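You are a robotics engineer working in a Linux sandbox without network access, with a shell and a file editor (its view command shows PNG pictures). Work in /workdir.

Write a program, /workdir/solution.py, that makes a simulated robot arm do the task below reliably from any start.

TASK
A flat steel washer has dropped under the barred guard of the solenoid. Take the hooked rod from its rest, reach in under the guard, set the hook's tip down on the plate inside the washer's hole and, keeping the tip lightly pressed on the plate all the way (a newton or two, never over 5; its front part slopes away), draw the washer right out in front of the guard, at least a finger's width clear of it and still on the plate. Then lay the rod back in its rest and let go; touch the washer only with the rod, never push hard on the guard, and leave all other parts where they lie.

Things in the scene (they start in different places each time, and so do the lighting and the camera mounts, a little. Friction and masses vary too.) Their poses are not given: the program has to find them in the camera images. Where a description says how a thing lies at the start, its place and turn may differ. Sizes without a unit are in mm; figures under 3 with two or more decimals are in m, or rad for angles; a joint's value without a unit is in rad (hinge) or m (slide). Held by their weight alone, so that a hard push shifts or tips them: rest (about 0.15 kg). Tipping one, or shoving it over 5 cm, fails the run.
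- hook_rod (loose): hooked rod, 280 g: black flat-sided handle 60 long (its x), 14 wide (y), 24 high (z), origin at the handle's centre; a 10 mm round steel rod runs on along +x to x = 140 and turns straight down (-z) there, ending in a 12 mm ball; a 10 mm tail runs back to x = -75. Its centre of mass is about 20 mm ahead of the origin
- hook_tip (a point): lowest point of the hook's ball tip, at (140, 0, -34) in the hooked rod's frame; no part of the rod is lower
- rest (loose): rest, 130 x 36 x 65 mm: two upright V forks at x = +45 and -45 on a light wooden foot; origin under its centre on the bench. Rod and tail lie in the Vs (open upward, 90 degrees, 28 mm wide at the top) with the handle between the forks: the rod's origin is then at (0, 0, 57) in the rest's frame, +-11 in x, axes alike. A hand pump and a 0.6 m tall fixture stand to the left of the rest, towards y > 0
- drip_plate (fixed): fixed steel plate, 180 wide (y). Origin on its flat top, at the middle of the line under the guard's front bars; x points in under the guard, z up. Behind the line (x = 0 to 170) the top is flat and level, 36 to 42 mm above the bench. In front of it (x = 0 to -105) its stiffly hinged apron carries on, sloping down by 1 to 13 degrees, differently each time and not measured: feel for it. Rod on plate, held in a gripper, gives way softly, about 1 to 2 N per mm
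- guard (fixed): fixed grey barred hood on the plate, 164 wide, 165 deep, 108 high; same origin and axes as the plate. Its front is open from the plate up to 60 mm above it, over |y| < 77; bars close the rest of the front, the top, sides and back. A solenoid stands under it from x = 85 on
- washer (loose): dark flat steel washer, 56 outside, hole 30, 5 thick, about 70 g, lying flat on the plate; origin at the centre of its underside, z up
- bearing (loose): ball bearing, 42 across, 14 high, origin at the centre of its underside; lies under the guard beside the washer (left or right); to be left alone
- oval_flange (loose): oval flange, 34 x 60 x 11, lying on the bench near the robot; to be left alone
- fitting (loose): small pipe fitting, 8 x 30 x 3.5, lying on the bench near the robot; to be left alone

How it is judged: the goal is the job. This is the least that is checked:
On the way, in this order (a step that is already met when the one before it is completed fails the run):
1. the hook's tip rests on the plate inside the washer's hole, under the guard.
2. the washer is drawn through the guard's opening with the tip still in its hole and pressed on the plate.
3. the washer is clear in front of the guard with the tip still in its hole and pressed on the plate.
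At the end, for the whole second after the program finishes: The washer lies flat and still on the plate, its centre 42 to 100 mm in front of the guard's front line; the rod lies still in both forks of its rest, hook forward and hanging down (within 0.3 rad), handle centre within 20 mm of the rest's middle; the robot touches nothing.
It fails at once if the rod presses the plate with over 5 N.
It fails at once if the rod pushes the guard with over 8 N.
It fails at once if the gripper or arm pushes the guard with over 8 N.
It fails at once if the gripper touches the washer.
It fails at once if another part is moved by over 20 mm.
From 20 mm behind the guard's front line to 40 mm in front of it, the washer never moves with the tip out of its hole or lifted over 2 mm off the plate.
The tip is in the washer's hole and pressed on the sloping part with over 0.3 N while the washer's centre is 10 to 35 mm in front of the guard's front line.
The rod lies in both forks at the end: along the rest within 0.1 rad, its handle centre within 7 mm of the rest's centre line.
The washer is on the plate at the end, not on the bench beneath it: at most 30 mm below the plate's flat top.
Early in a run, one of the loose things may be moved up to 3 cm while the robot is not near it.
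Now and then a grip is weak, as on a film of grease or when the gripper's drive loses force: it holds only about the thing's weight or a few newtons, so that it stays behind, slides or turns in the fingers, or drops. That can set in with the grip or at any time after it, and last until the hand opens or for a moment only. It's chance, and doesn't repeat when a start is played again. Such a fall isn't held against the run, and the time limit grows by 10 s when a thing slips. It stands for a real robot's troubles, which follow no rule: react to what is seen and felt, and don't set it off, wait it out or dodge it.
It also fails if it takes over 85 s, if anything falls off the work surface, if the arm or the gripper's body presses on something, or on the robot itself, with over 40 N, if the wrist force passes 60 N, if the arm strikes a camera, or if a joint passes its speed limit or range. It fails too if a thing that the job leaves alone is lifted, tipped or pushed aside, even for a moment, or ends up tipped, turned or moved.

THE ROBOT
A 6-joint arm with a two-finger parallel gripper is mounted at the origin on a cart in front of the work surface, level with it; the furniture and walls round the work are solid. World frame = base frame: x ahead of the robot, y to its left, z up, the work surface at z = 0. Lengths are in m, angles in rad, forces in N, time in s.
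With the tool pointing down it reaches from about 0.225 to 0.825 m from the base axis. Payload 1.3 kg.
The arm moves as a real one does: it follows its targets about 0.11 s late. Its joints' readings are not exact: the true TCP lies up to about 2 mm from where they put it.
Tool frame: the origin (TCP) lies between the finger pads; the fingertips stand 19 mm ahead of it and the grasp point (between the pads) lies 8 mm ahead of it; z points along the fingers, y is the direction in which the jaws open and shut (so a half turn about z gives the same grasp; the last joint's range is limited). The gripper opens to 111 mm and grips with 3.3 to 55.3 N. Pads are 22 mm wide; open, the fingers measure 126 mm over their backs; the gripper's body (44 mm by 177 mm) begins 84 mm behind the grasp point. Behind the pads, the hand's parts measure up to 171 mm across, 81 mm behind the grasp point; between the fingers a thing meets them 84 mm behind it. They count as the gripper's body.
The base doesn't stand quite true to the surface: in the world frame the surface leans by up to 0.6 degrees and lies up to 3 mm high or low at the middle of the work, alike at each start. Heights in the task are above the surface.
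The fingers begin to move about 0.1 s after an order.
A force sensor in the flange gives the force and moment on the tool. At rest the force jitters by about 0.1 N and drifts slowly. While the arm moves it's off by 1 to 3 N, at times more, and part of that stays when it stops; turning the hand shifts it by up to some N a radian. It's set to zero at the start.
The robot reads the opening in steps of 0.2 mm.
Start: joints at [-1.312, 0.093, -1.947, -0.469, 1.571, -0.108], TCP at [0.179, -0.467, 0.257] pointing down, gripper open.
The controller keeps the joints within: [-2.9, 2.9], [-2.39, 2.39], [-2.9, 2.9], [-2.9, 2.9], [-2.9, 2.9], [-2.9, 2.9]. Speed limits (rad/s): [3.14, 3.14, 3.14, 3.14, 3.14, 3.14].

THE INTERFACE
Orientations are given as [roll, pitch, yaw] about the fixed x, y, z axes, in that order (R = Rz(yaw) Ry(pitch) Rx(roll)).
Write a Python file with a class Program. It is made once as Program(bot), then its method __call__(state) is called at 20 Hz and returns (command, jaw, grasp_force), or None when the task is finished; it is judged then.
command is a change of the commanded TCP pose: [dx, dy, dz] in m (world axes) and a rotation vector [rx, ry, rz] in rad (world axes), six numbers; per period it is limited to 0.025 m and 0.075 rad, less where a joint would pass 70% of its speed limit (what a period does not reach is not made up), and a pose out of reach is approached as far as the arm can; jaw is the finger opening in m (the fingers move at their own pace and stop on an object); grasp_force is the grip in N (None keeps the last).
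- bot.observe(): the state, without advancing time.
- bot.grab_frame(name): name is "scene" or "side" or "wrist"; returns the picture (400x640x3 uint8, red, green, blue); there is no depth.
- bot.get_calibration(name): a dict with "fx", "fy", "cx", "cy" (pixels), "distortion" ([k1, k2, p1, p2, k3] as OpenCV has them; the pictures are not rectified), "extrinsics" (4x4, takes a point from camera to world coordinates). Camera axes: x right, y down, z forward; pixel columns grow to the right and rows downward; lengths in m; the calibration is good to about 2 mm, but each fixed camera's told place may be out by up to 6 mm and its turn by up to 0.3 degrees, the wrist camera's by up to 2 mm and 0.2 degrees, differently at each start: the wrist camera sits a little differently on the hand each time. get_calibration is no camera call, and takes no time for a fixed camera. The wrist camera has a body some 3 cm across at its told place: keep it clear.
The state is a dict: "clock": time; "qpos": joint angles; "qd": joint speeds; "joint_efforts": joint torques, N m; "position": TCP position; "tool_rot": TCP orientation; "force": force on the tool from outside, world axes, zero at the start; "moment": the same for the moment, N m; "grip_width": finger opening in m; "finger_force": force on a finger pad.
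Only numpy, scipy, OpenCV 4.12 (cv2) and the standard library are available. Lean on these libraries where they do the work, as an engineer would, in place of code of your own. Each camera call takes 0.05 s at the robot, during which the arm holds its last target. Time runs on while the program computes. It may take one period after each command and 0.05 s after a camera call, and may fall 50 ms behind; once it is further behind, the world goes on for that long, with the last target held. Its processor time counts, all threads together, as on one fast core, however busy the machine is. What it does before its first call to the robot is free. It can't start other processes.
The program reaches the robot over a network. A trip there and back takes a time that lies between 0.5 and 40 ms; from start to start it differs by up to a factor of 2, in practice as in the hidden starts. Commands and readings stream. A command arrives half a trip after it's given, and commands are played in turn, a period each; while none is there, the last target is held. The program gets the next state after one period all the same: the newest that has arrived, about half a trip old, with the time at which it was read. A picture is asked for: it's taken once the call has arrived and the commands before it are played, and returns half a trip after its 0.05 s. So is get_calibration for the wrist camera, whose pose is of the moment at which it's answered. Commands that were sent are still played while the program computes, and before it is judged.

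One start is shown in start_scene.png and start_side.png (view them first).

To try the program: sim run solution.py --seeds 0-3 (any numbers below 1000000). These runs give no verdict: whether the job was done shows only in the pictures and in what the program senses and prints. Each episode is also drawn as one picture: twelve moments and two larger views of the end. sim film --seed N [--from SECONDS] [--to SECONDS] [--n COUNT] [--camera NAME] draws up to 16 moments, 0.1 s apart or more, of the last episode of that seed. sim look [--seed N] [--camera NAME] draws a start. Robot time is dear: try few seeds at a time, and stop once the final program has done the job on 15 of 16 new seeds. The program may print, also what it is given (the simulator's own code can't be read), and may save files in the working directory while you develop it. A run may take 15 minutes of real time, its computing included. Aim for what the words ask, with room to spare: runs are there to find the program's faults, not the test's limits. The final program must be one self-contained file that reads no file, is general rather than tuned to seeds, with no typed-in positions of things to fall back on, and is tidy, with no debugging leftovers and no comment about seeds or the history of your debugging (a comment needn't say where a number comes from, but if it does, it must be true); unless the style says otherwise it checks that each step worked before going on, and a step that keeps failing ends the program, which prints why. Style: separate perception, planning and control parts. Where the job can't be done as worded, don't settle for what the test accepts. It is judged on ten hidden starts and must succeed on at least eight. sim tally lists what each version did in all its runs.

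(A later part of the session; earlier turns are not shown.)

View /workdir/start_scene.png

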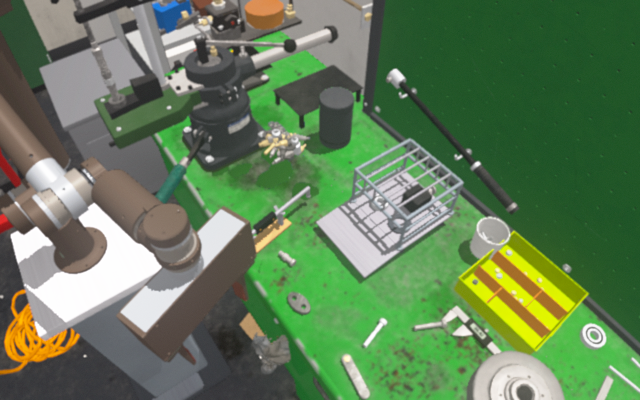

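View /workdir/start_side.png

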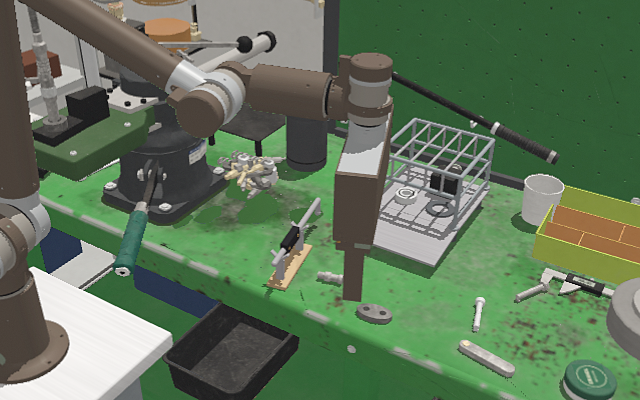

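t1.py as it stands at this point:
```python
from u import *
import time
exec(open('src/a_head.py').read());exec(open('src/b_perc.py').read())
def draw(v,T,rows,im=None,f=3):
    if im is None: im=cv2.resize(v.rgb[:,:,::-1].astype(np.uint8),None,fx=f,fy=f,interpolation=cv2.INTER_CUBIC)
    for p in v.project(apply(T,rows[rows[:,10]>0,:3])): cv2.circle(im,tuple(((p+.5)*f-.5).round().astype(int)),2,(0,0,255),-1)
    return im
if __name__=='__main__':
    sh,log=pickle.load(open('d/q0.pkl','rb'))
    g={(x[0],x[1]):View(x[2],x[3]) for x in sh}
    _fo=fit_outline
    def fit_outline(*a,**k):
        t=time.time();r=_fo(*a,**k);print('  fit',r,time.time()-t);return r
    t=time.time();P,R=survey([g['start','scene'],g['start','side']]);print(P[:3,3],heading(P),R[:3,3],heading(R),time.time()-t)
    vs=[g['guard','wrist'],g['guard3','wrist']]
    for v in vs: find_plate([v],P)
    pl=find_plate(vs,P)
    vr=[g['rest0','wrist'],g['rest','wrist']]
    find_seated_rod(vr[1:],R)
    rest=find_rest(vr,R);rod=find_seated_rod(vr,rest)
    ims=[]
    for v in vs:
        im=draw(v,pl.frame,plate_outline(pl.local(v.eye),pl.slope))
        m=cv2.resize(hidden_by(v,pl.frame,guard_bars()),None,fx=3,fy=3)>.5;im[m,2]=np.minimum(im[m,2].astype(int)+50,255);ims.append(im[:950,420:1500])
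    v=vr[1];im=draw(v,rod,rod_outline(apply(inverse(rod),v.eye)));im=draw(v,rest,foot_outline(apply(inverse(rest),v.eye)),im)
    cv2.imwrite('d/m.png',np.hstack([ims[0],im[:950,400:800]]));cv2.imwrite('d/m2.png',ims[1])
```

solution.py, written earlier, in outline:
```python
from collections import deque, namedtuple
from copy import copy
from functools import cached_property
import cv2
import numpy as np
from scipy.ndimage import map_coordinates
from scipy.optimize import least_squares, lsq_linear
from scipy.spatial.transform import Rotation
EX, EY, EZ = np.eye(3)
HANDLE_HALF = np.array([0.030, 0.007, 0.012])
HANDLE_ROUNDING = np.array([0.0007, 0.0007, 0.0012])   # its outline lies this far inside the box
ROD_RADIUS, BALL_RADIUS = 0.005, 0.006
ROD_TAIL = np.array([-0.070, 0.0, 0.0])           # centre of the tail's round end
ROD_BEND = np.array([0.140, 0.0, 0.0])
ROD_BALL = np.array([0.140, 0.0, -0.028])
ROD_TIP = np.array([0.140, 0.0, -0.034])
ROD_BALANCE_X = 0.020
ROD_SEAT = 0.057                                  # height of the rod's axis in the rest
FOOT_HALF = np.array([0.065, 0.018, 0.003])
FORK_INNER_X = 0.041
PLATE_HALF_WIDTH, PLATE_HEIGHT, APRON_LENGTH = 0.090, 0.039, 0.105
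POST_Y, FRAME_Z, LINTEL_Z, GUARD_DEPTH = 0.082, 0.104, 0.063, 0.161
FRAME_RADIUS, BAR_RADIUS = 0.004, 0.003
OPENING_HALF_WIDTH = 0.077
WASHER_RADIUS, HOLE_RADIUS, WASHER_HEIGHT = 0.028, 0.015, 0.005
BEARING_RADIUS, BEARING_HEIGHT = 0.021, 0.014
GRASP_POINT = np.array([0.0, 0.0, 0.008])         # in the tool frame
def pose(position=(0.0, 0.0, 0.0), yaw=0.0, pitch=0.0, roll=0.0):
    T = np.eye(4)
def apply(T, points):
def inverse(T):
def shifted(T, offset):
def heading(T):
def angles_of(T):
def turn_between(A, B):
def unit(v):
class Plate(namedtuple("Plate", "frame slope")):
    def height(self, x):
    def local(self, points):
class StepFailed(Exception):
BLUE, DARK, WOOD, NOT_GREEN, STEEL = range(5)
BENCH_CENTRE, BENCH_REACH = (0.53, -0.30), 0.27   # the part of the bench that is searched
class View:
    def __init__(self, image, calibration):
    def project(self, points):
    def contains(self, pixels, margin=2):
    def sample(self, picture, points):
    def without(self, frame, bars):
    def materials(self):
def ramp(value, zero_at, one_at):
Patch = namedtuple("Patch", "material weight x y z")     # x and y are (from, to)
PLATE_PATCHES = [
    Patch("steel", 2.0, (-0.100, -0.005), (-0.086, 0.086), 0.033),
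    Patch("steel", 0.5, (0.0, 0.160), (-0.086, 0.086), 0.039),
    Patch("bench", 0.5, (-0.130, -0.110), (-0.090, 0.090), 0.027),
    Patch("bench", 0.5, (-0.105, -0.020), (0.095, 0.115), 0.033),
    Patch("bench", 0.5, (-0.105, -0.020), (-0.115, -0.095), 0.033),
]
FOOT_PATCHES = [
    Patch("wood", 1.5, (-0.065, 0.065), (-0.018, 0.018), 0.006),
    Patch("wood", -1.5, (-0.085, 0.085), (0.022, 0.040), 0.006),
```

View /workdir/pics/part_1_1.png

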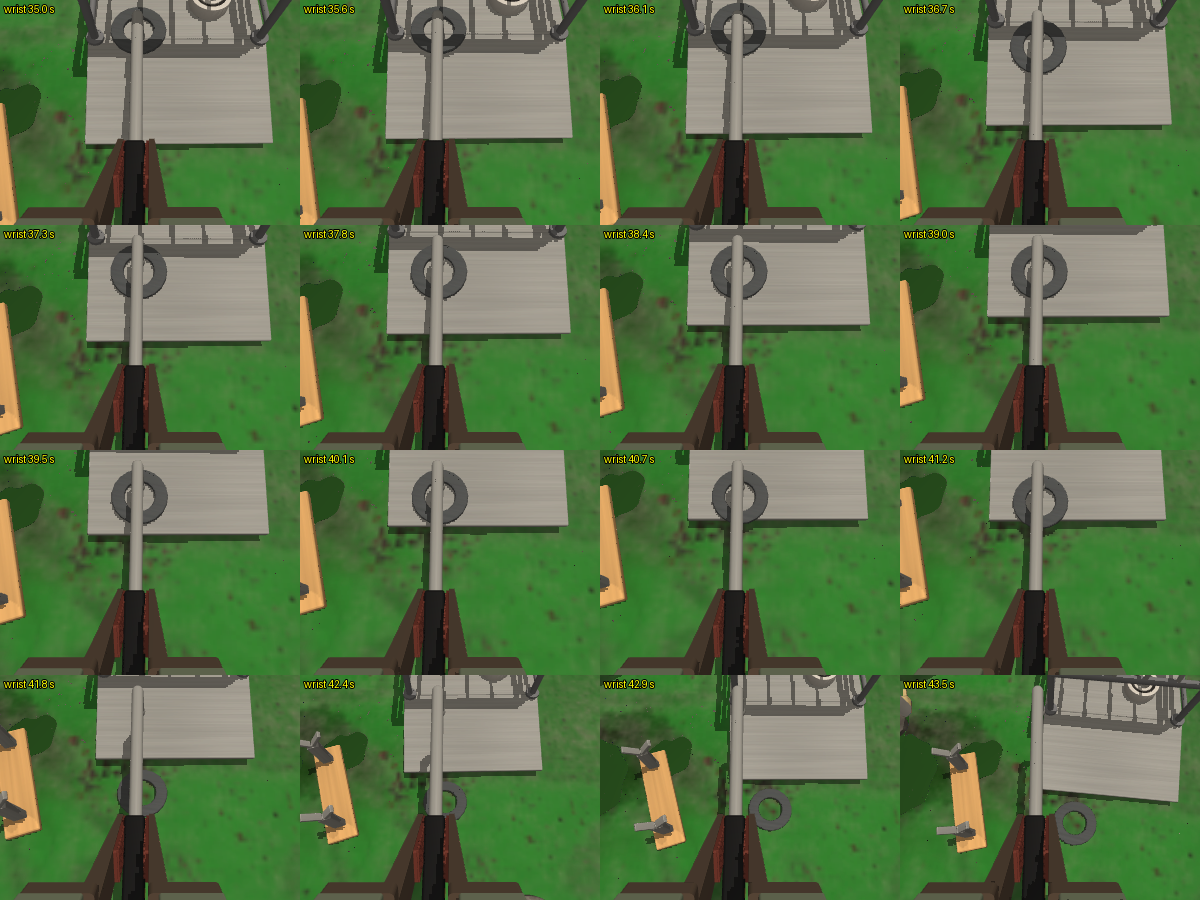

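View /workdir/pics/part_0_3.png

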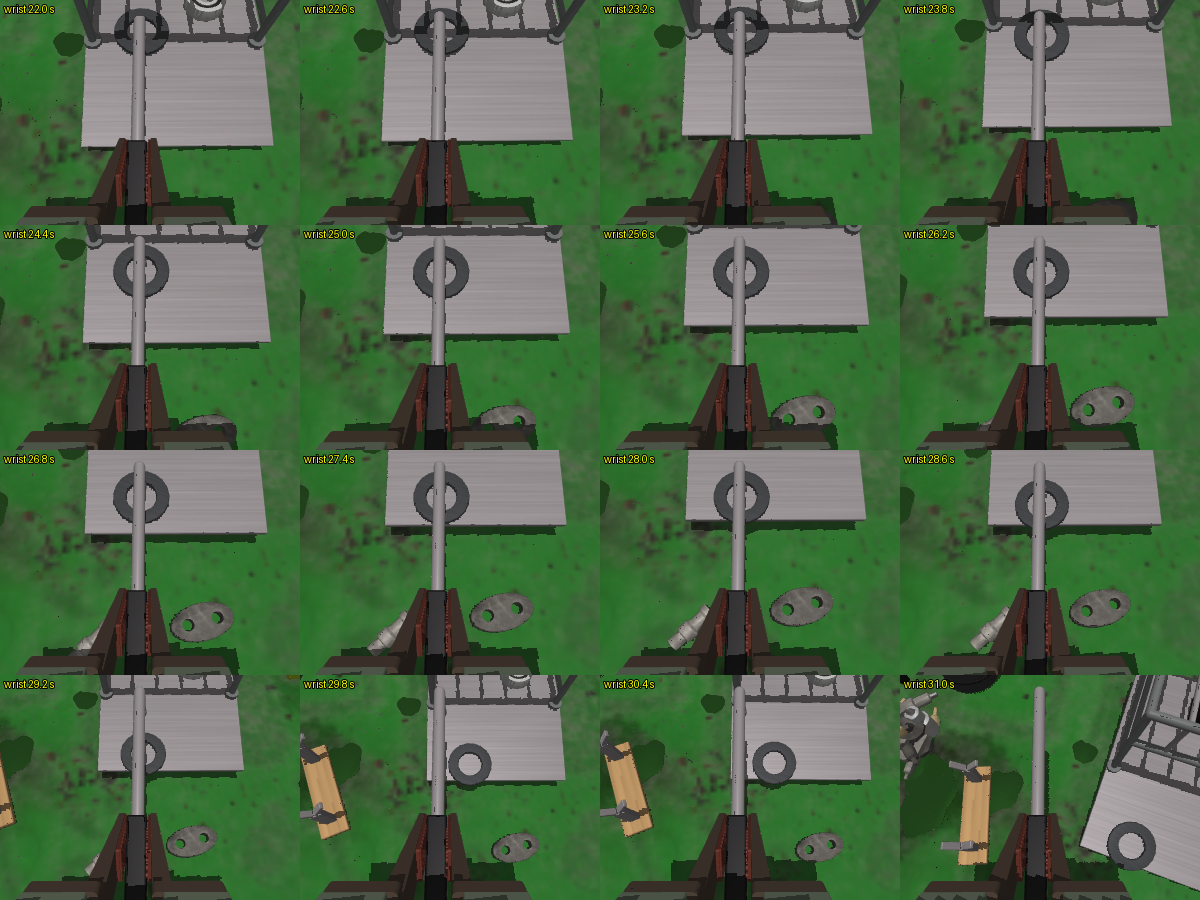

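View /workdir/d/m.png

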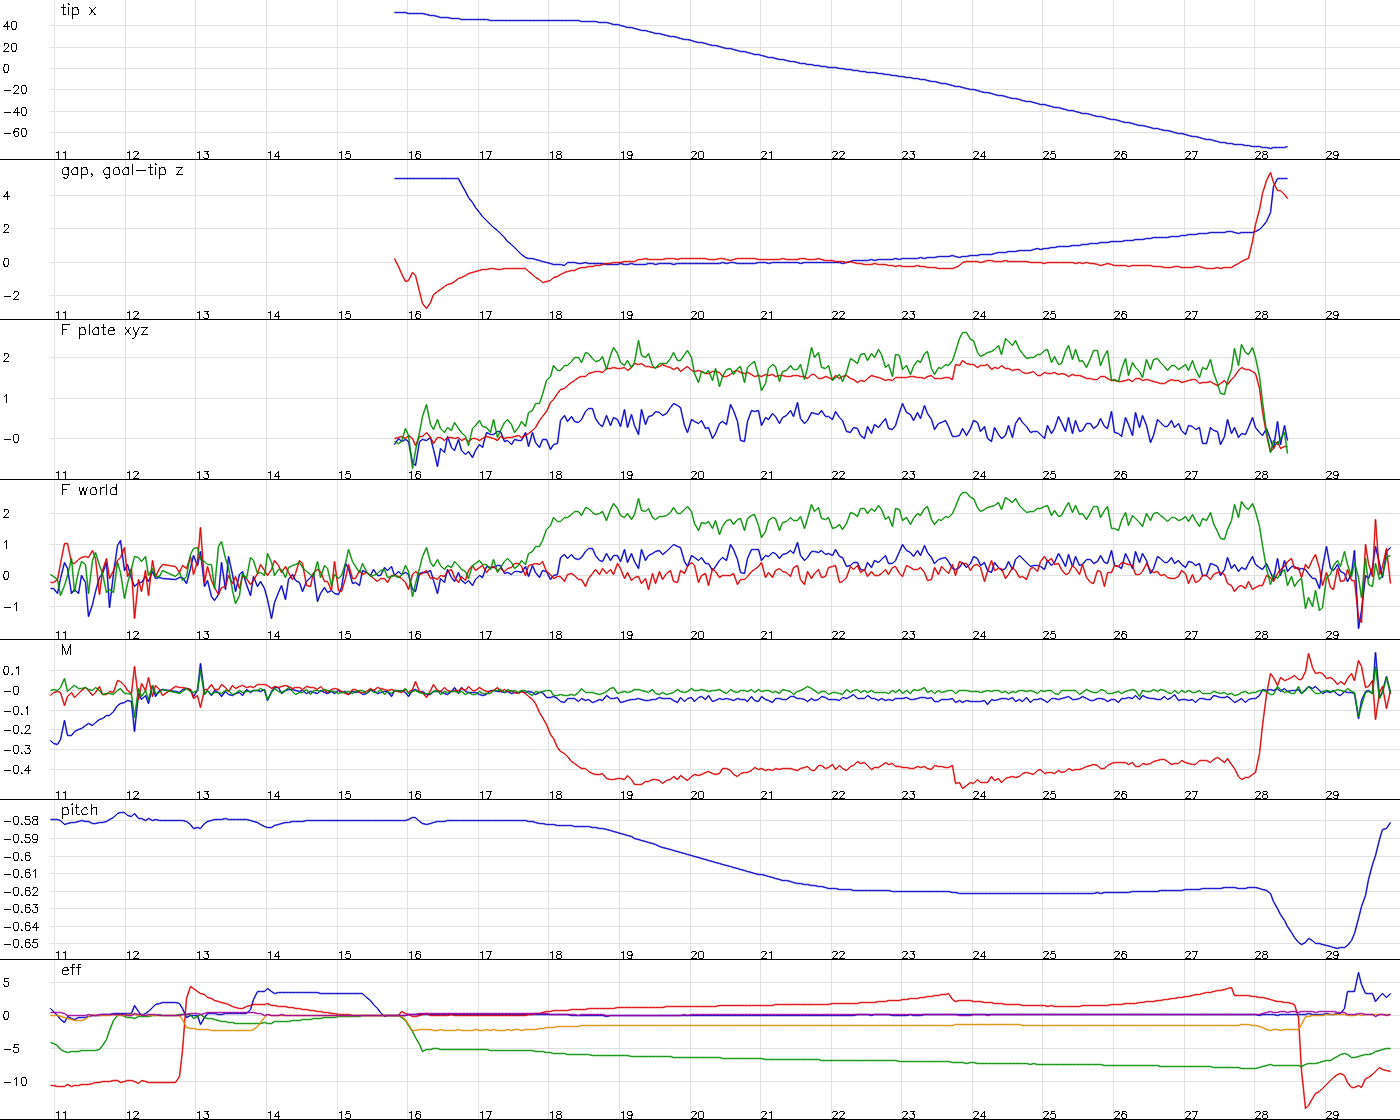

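```bash
cd /workdir; cat > t5.py <<'E'
from t1 import *
import solution as S, glob
from solution import *
def H(st): return pose(st['position'],*st['tool_rot'][::-1])
def views(d,idx): return [View(d['shots'][i][1],d['shots'][i][2]).without(H(d['shots'][i][3]),finger_bars(d['shots'][i][3]['grip_width'])) for i in idx]
def truth(d):
    T=d['tip'];F=d['plate'][0]
    k=(T[:,11]<-.003)&(T[:,8]>.8)&(T[:,10]<.005);a=k&(T[:,1]<-.008);f=k&(T[:,1]>.005)
    z=T[:,3]+.0003*T[:,8];pa=np.polyfit(T[a,1],z[a],1);pf=np.polyfit(T[f,1],z[f],1)
    return F[2,3]+pf[1],np.arctan(pa[0]),(pf[1]-pa[1])/(pa[0]-pf[0]),pf[0]
if __name__=='__main__':
  ims=[]
  for fn in sorted(glob.glob('d/r_*.pkl')):
    try:d=pickle.load(open(fn,'rb'))
    except Exception: continue
    z,s,hx,lean=truth(d);F=d['plate'][0];vs=views(d,(2,3))
    print(fn,'seen z %.4f s %.3f | felt z %.4f s %.3f hinge %.4f lean %.4f'%(F[2,3],d['plate'][1],z,s,hx,lean))
    def shape(eye,p):
        S.POST_Y,S.FRAME_Z,S.PLATE_HALF_WIDTH,S.APRON_LENGTH=p[5],p[6],p[8],p[9]
        r=S.plate_outline(eye,p);r[r[:,9]==NOT_GREEN,0]+=p[7];return r
    f=fit_outline(vs,upright,shape,[*F[:2,3],z,heading(F),s,.082,.104,0,.09,.105],[.01,.01,1e-5,.05,1e-4,.01,.01,.01,.01,1e-5],(5,4,3,3,3),True);print('   ',f.params[:2]-F[:2,3],f.params[5:],f.support)
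    S.POST_Y,S.FRAME_Z,S.PLATE_HALF_WIDTH,S.APRON_LENGTH=.082,.104,.09,.105
    if '1869787' in fn:
        pl=Plate(*d['plate'])
        cv2.imwrite('d/m.png',np.hstack([draw(v,F,plate_outline(pl.local(v.eye),[0,0,0,0,pl.slope]),f=2)[:,150:1150] for v in vs]))
        for n in d['notes'][:26]:print(n)
        v=views(d,(4,5));rod=find_seated_rod(v,d['rest'])
        cv2.imwrite('d/m2.png',np.hstack([draw(x,rod,rod_outline(apply(inverse(rod),x.eye)))[:,500:1200] for x in v]))
E
python3 t5.py
```

View /workdir/d/m.png

View /workdir/d/m2.png

```text
d/r_1869787.pkl seen z 0.0426 s 0.109 | felt z 0.0389 s 0.040 hinge 0.0018 lean -0.0002
    [-0.0001  0.0002] [0.082  0.108  0.0002 0.0895 0.105 ] 0.9876543209876543
('search', (array([ 0.6  , -0.37 , -0.225]), 0.8377183675765991))
('search', (array([ 0.51, -0.13,  0.15]), 0.6930603981018066))
('search', (array([ 0.597, -0.376, -0.225]), 0.9333986639976501))
('fit', array([ 0.5994, -0.3752,  0.0426, -0.2307,  0.1086]), 0.88)
find_plate [ 0.5994 -0.3752  0.0426] [ 0.      0.     -0.2307] slope 0.109
('ring', (array([0.0435, 0.036 ]), 0.5803102254867554))
find_bearing [0.0435 0.036 ]
('ring', (array([ 0.0515, -0.0315]), 0.6539766788482666))
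('fit', array([ 0.0529, -0.0321]), 0.7)
find_washer [ 0.0529 -0.0321]
('search', (array([ 0.507, -0.136,  0.15 ]), 0.4434759219487508))
('fit', array([ 0.5079, -0.1344,  0.0015,  0.1446]), 0.71)
find_rest [ 0.5079 -0.1344  0.0015] [0.     0.     0.1446]
('search', (array([ 0.5109, -0.1344,  0.1446]), 0.8590251604715983))
('fit', array([ 0.5107, -0.1343,  0.056 ,  0.1428,  0.0001,  0.0105]), 0.8)
('fit', array([ 0.5109, -0.1341,  0.0553,  0.1421, -0.    ,  0.0502]), 0.75)
('fit', array([ 0.5107, -0.1343,  0.0559,  0.1428,  0.0001,  0.0106]), 0.8)
('fit', array([ 0.5109, -0.1331,  0.0549,  0.1337, -0.    ,  0.4249]), 0.53)
('fit', array([ 0.5109, -0.1341,  0.0554,  0.1418, -0.    , -0.4976]), 0.44)
('fit', array([ 0.5111, -0.134 ,  0.0549,  0.1423,  0.0001,  2.1109]), 0.39)
('fit', array([ 0.5109, -0.1341,  0.0553,  0.1422, -0.    , -0.5545]), 0.44)
find_seated_rod [ 0.5107 -0.1343  0.0559] [0.0106 0.0001 0.1428]
handle_fr 0.01
('fit', array([ 0.0003,  0.0002,  0.0004, -0.0062,  0.0005]), 0.81)
find_held_rod True dtip [ 0.5 -0.8 -0.2] dh [ 0.4 -0.1 -0.2]
handle_fr 0.01
Traceback (most recent call last):
  File "/workdir/t5.py", line 16, in <module>
    z,s,hx,lean=truth(d);F=d['plate'][0];vs=views(d,(2,3))
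                ~~~~~^^^
  File "/workdir/t5.py", line 9, in truth
    z=T[:,3]+.0003*T[:,8];pa=np.polyfit(T[a,1],z[a],1);pf=np.polyfit(T[f,1],z[f],1)
                             ~~~~~~~~~~^^^^^^^^^^^^^^^
TypeError: expected non-empty vector for x
```

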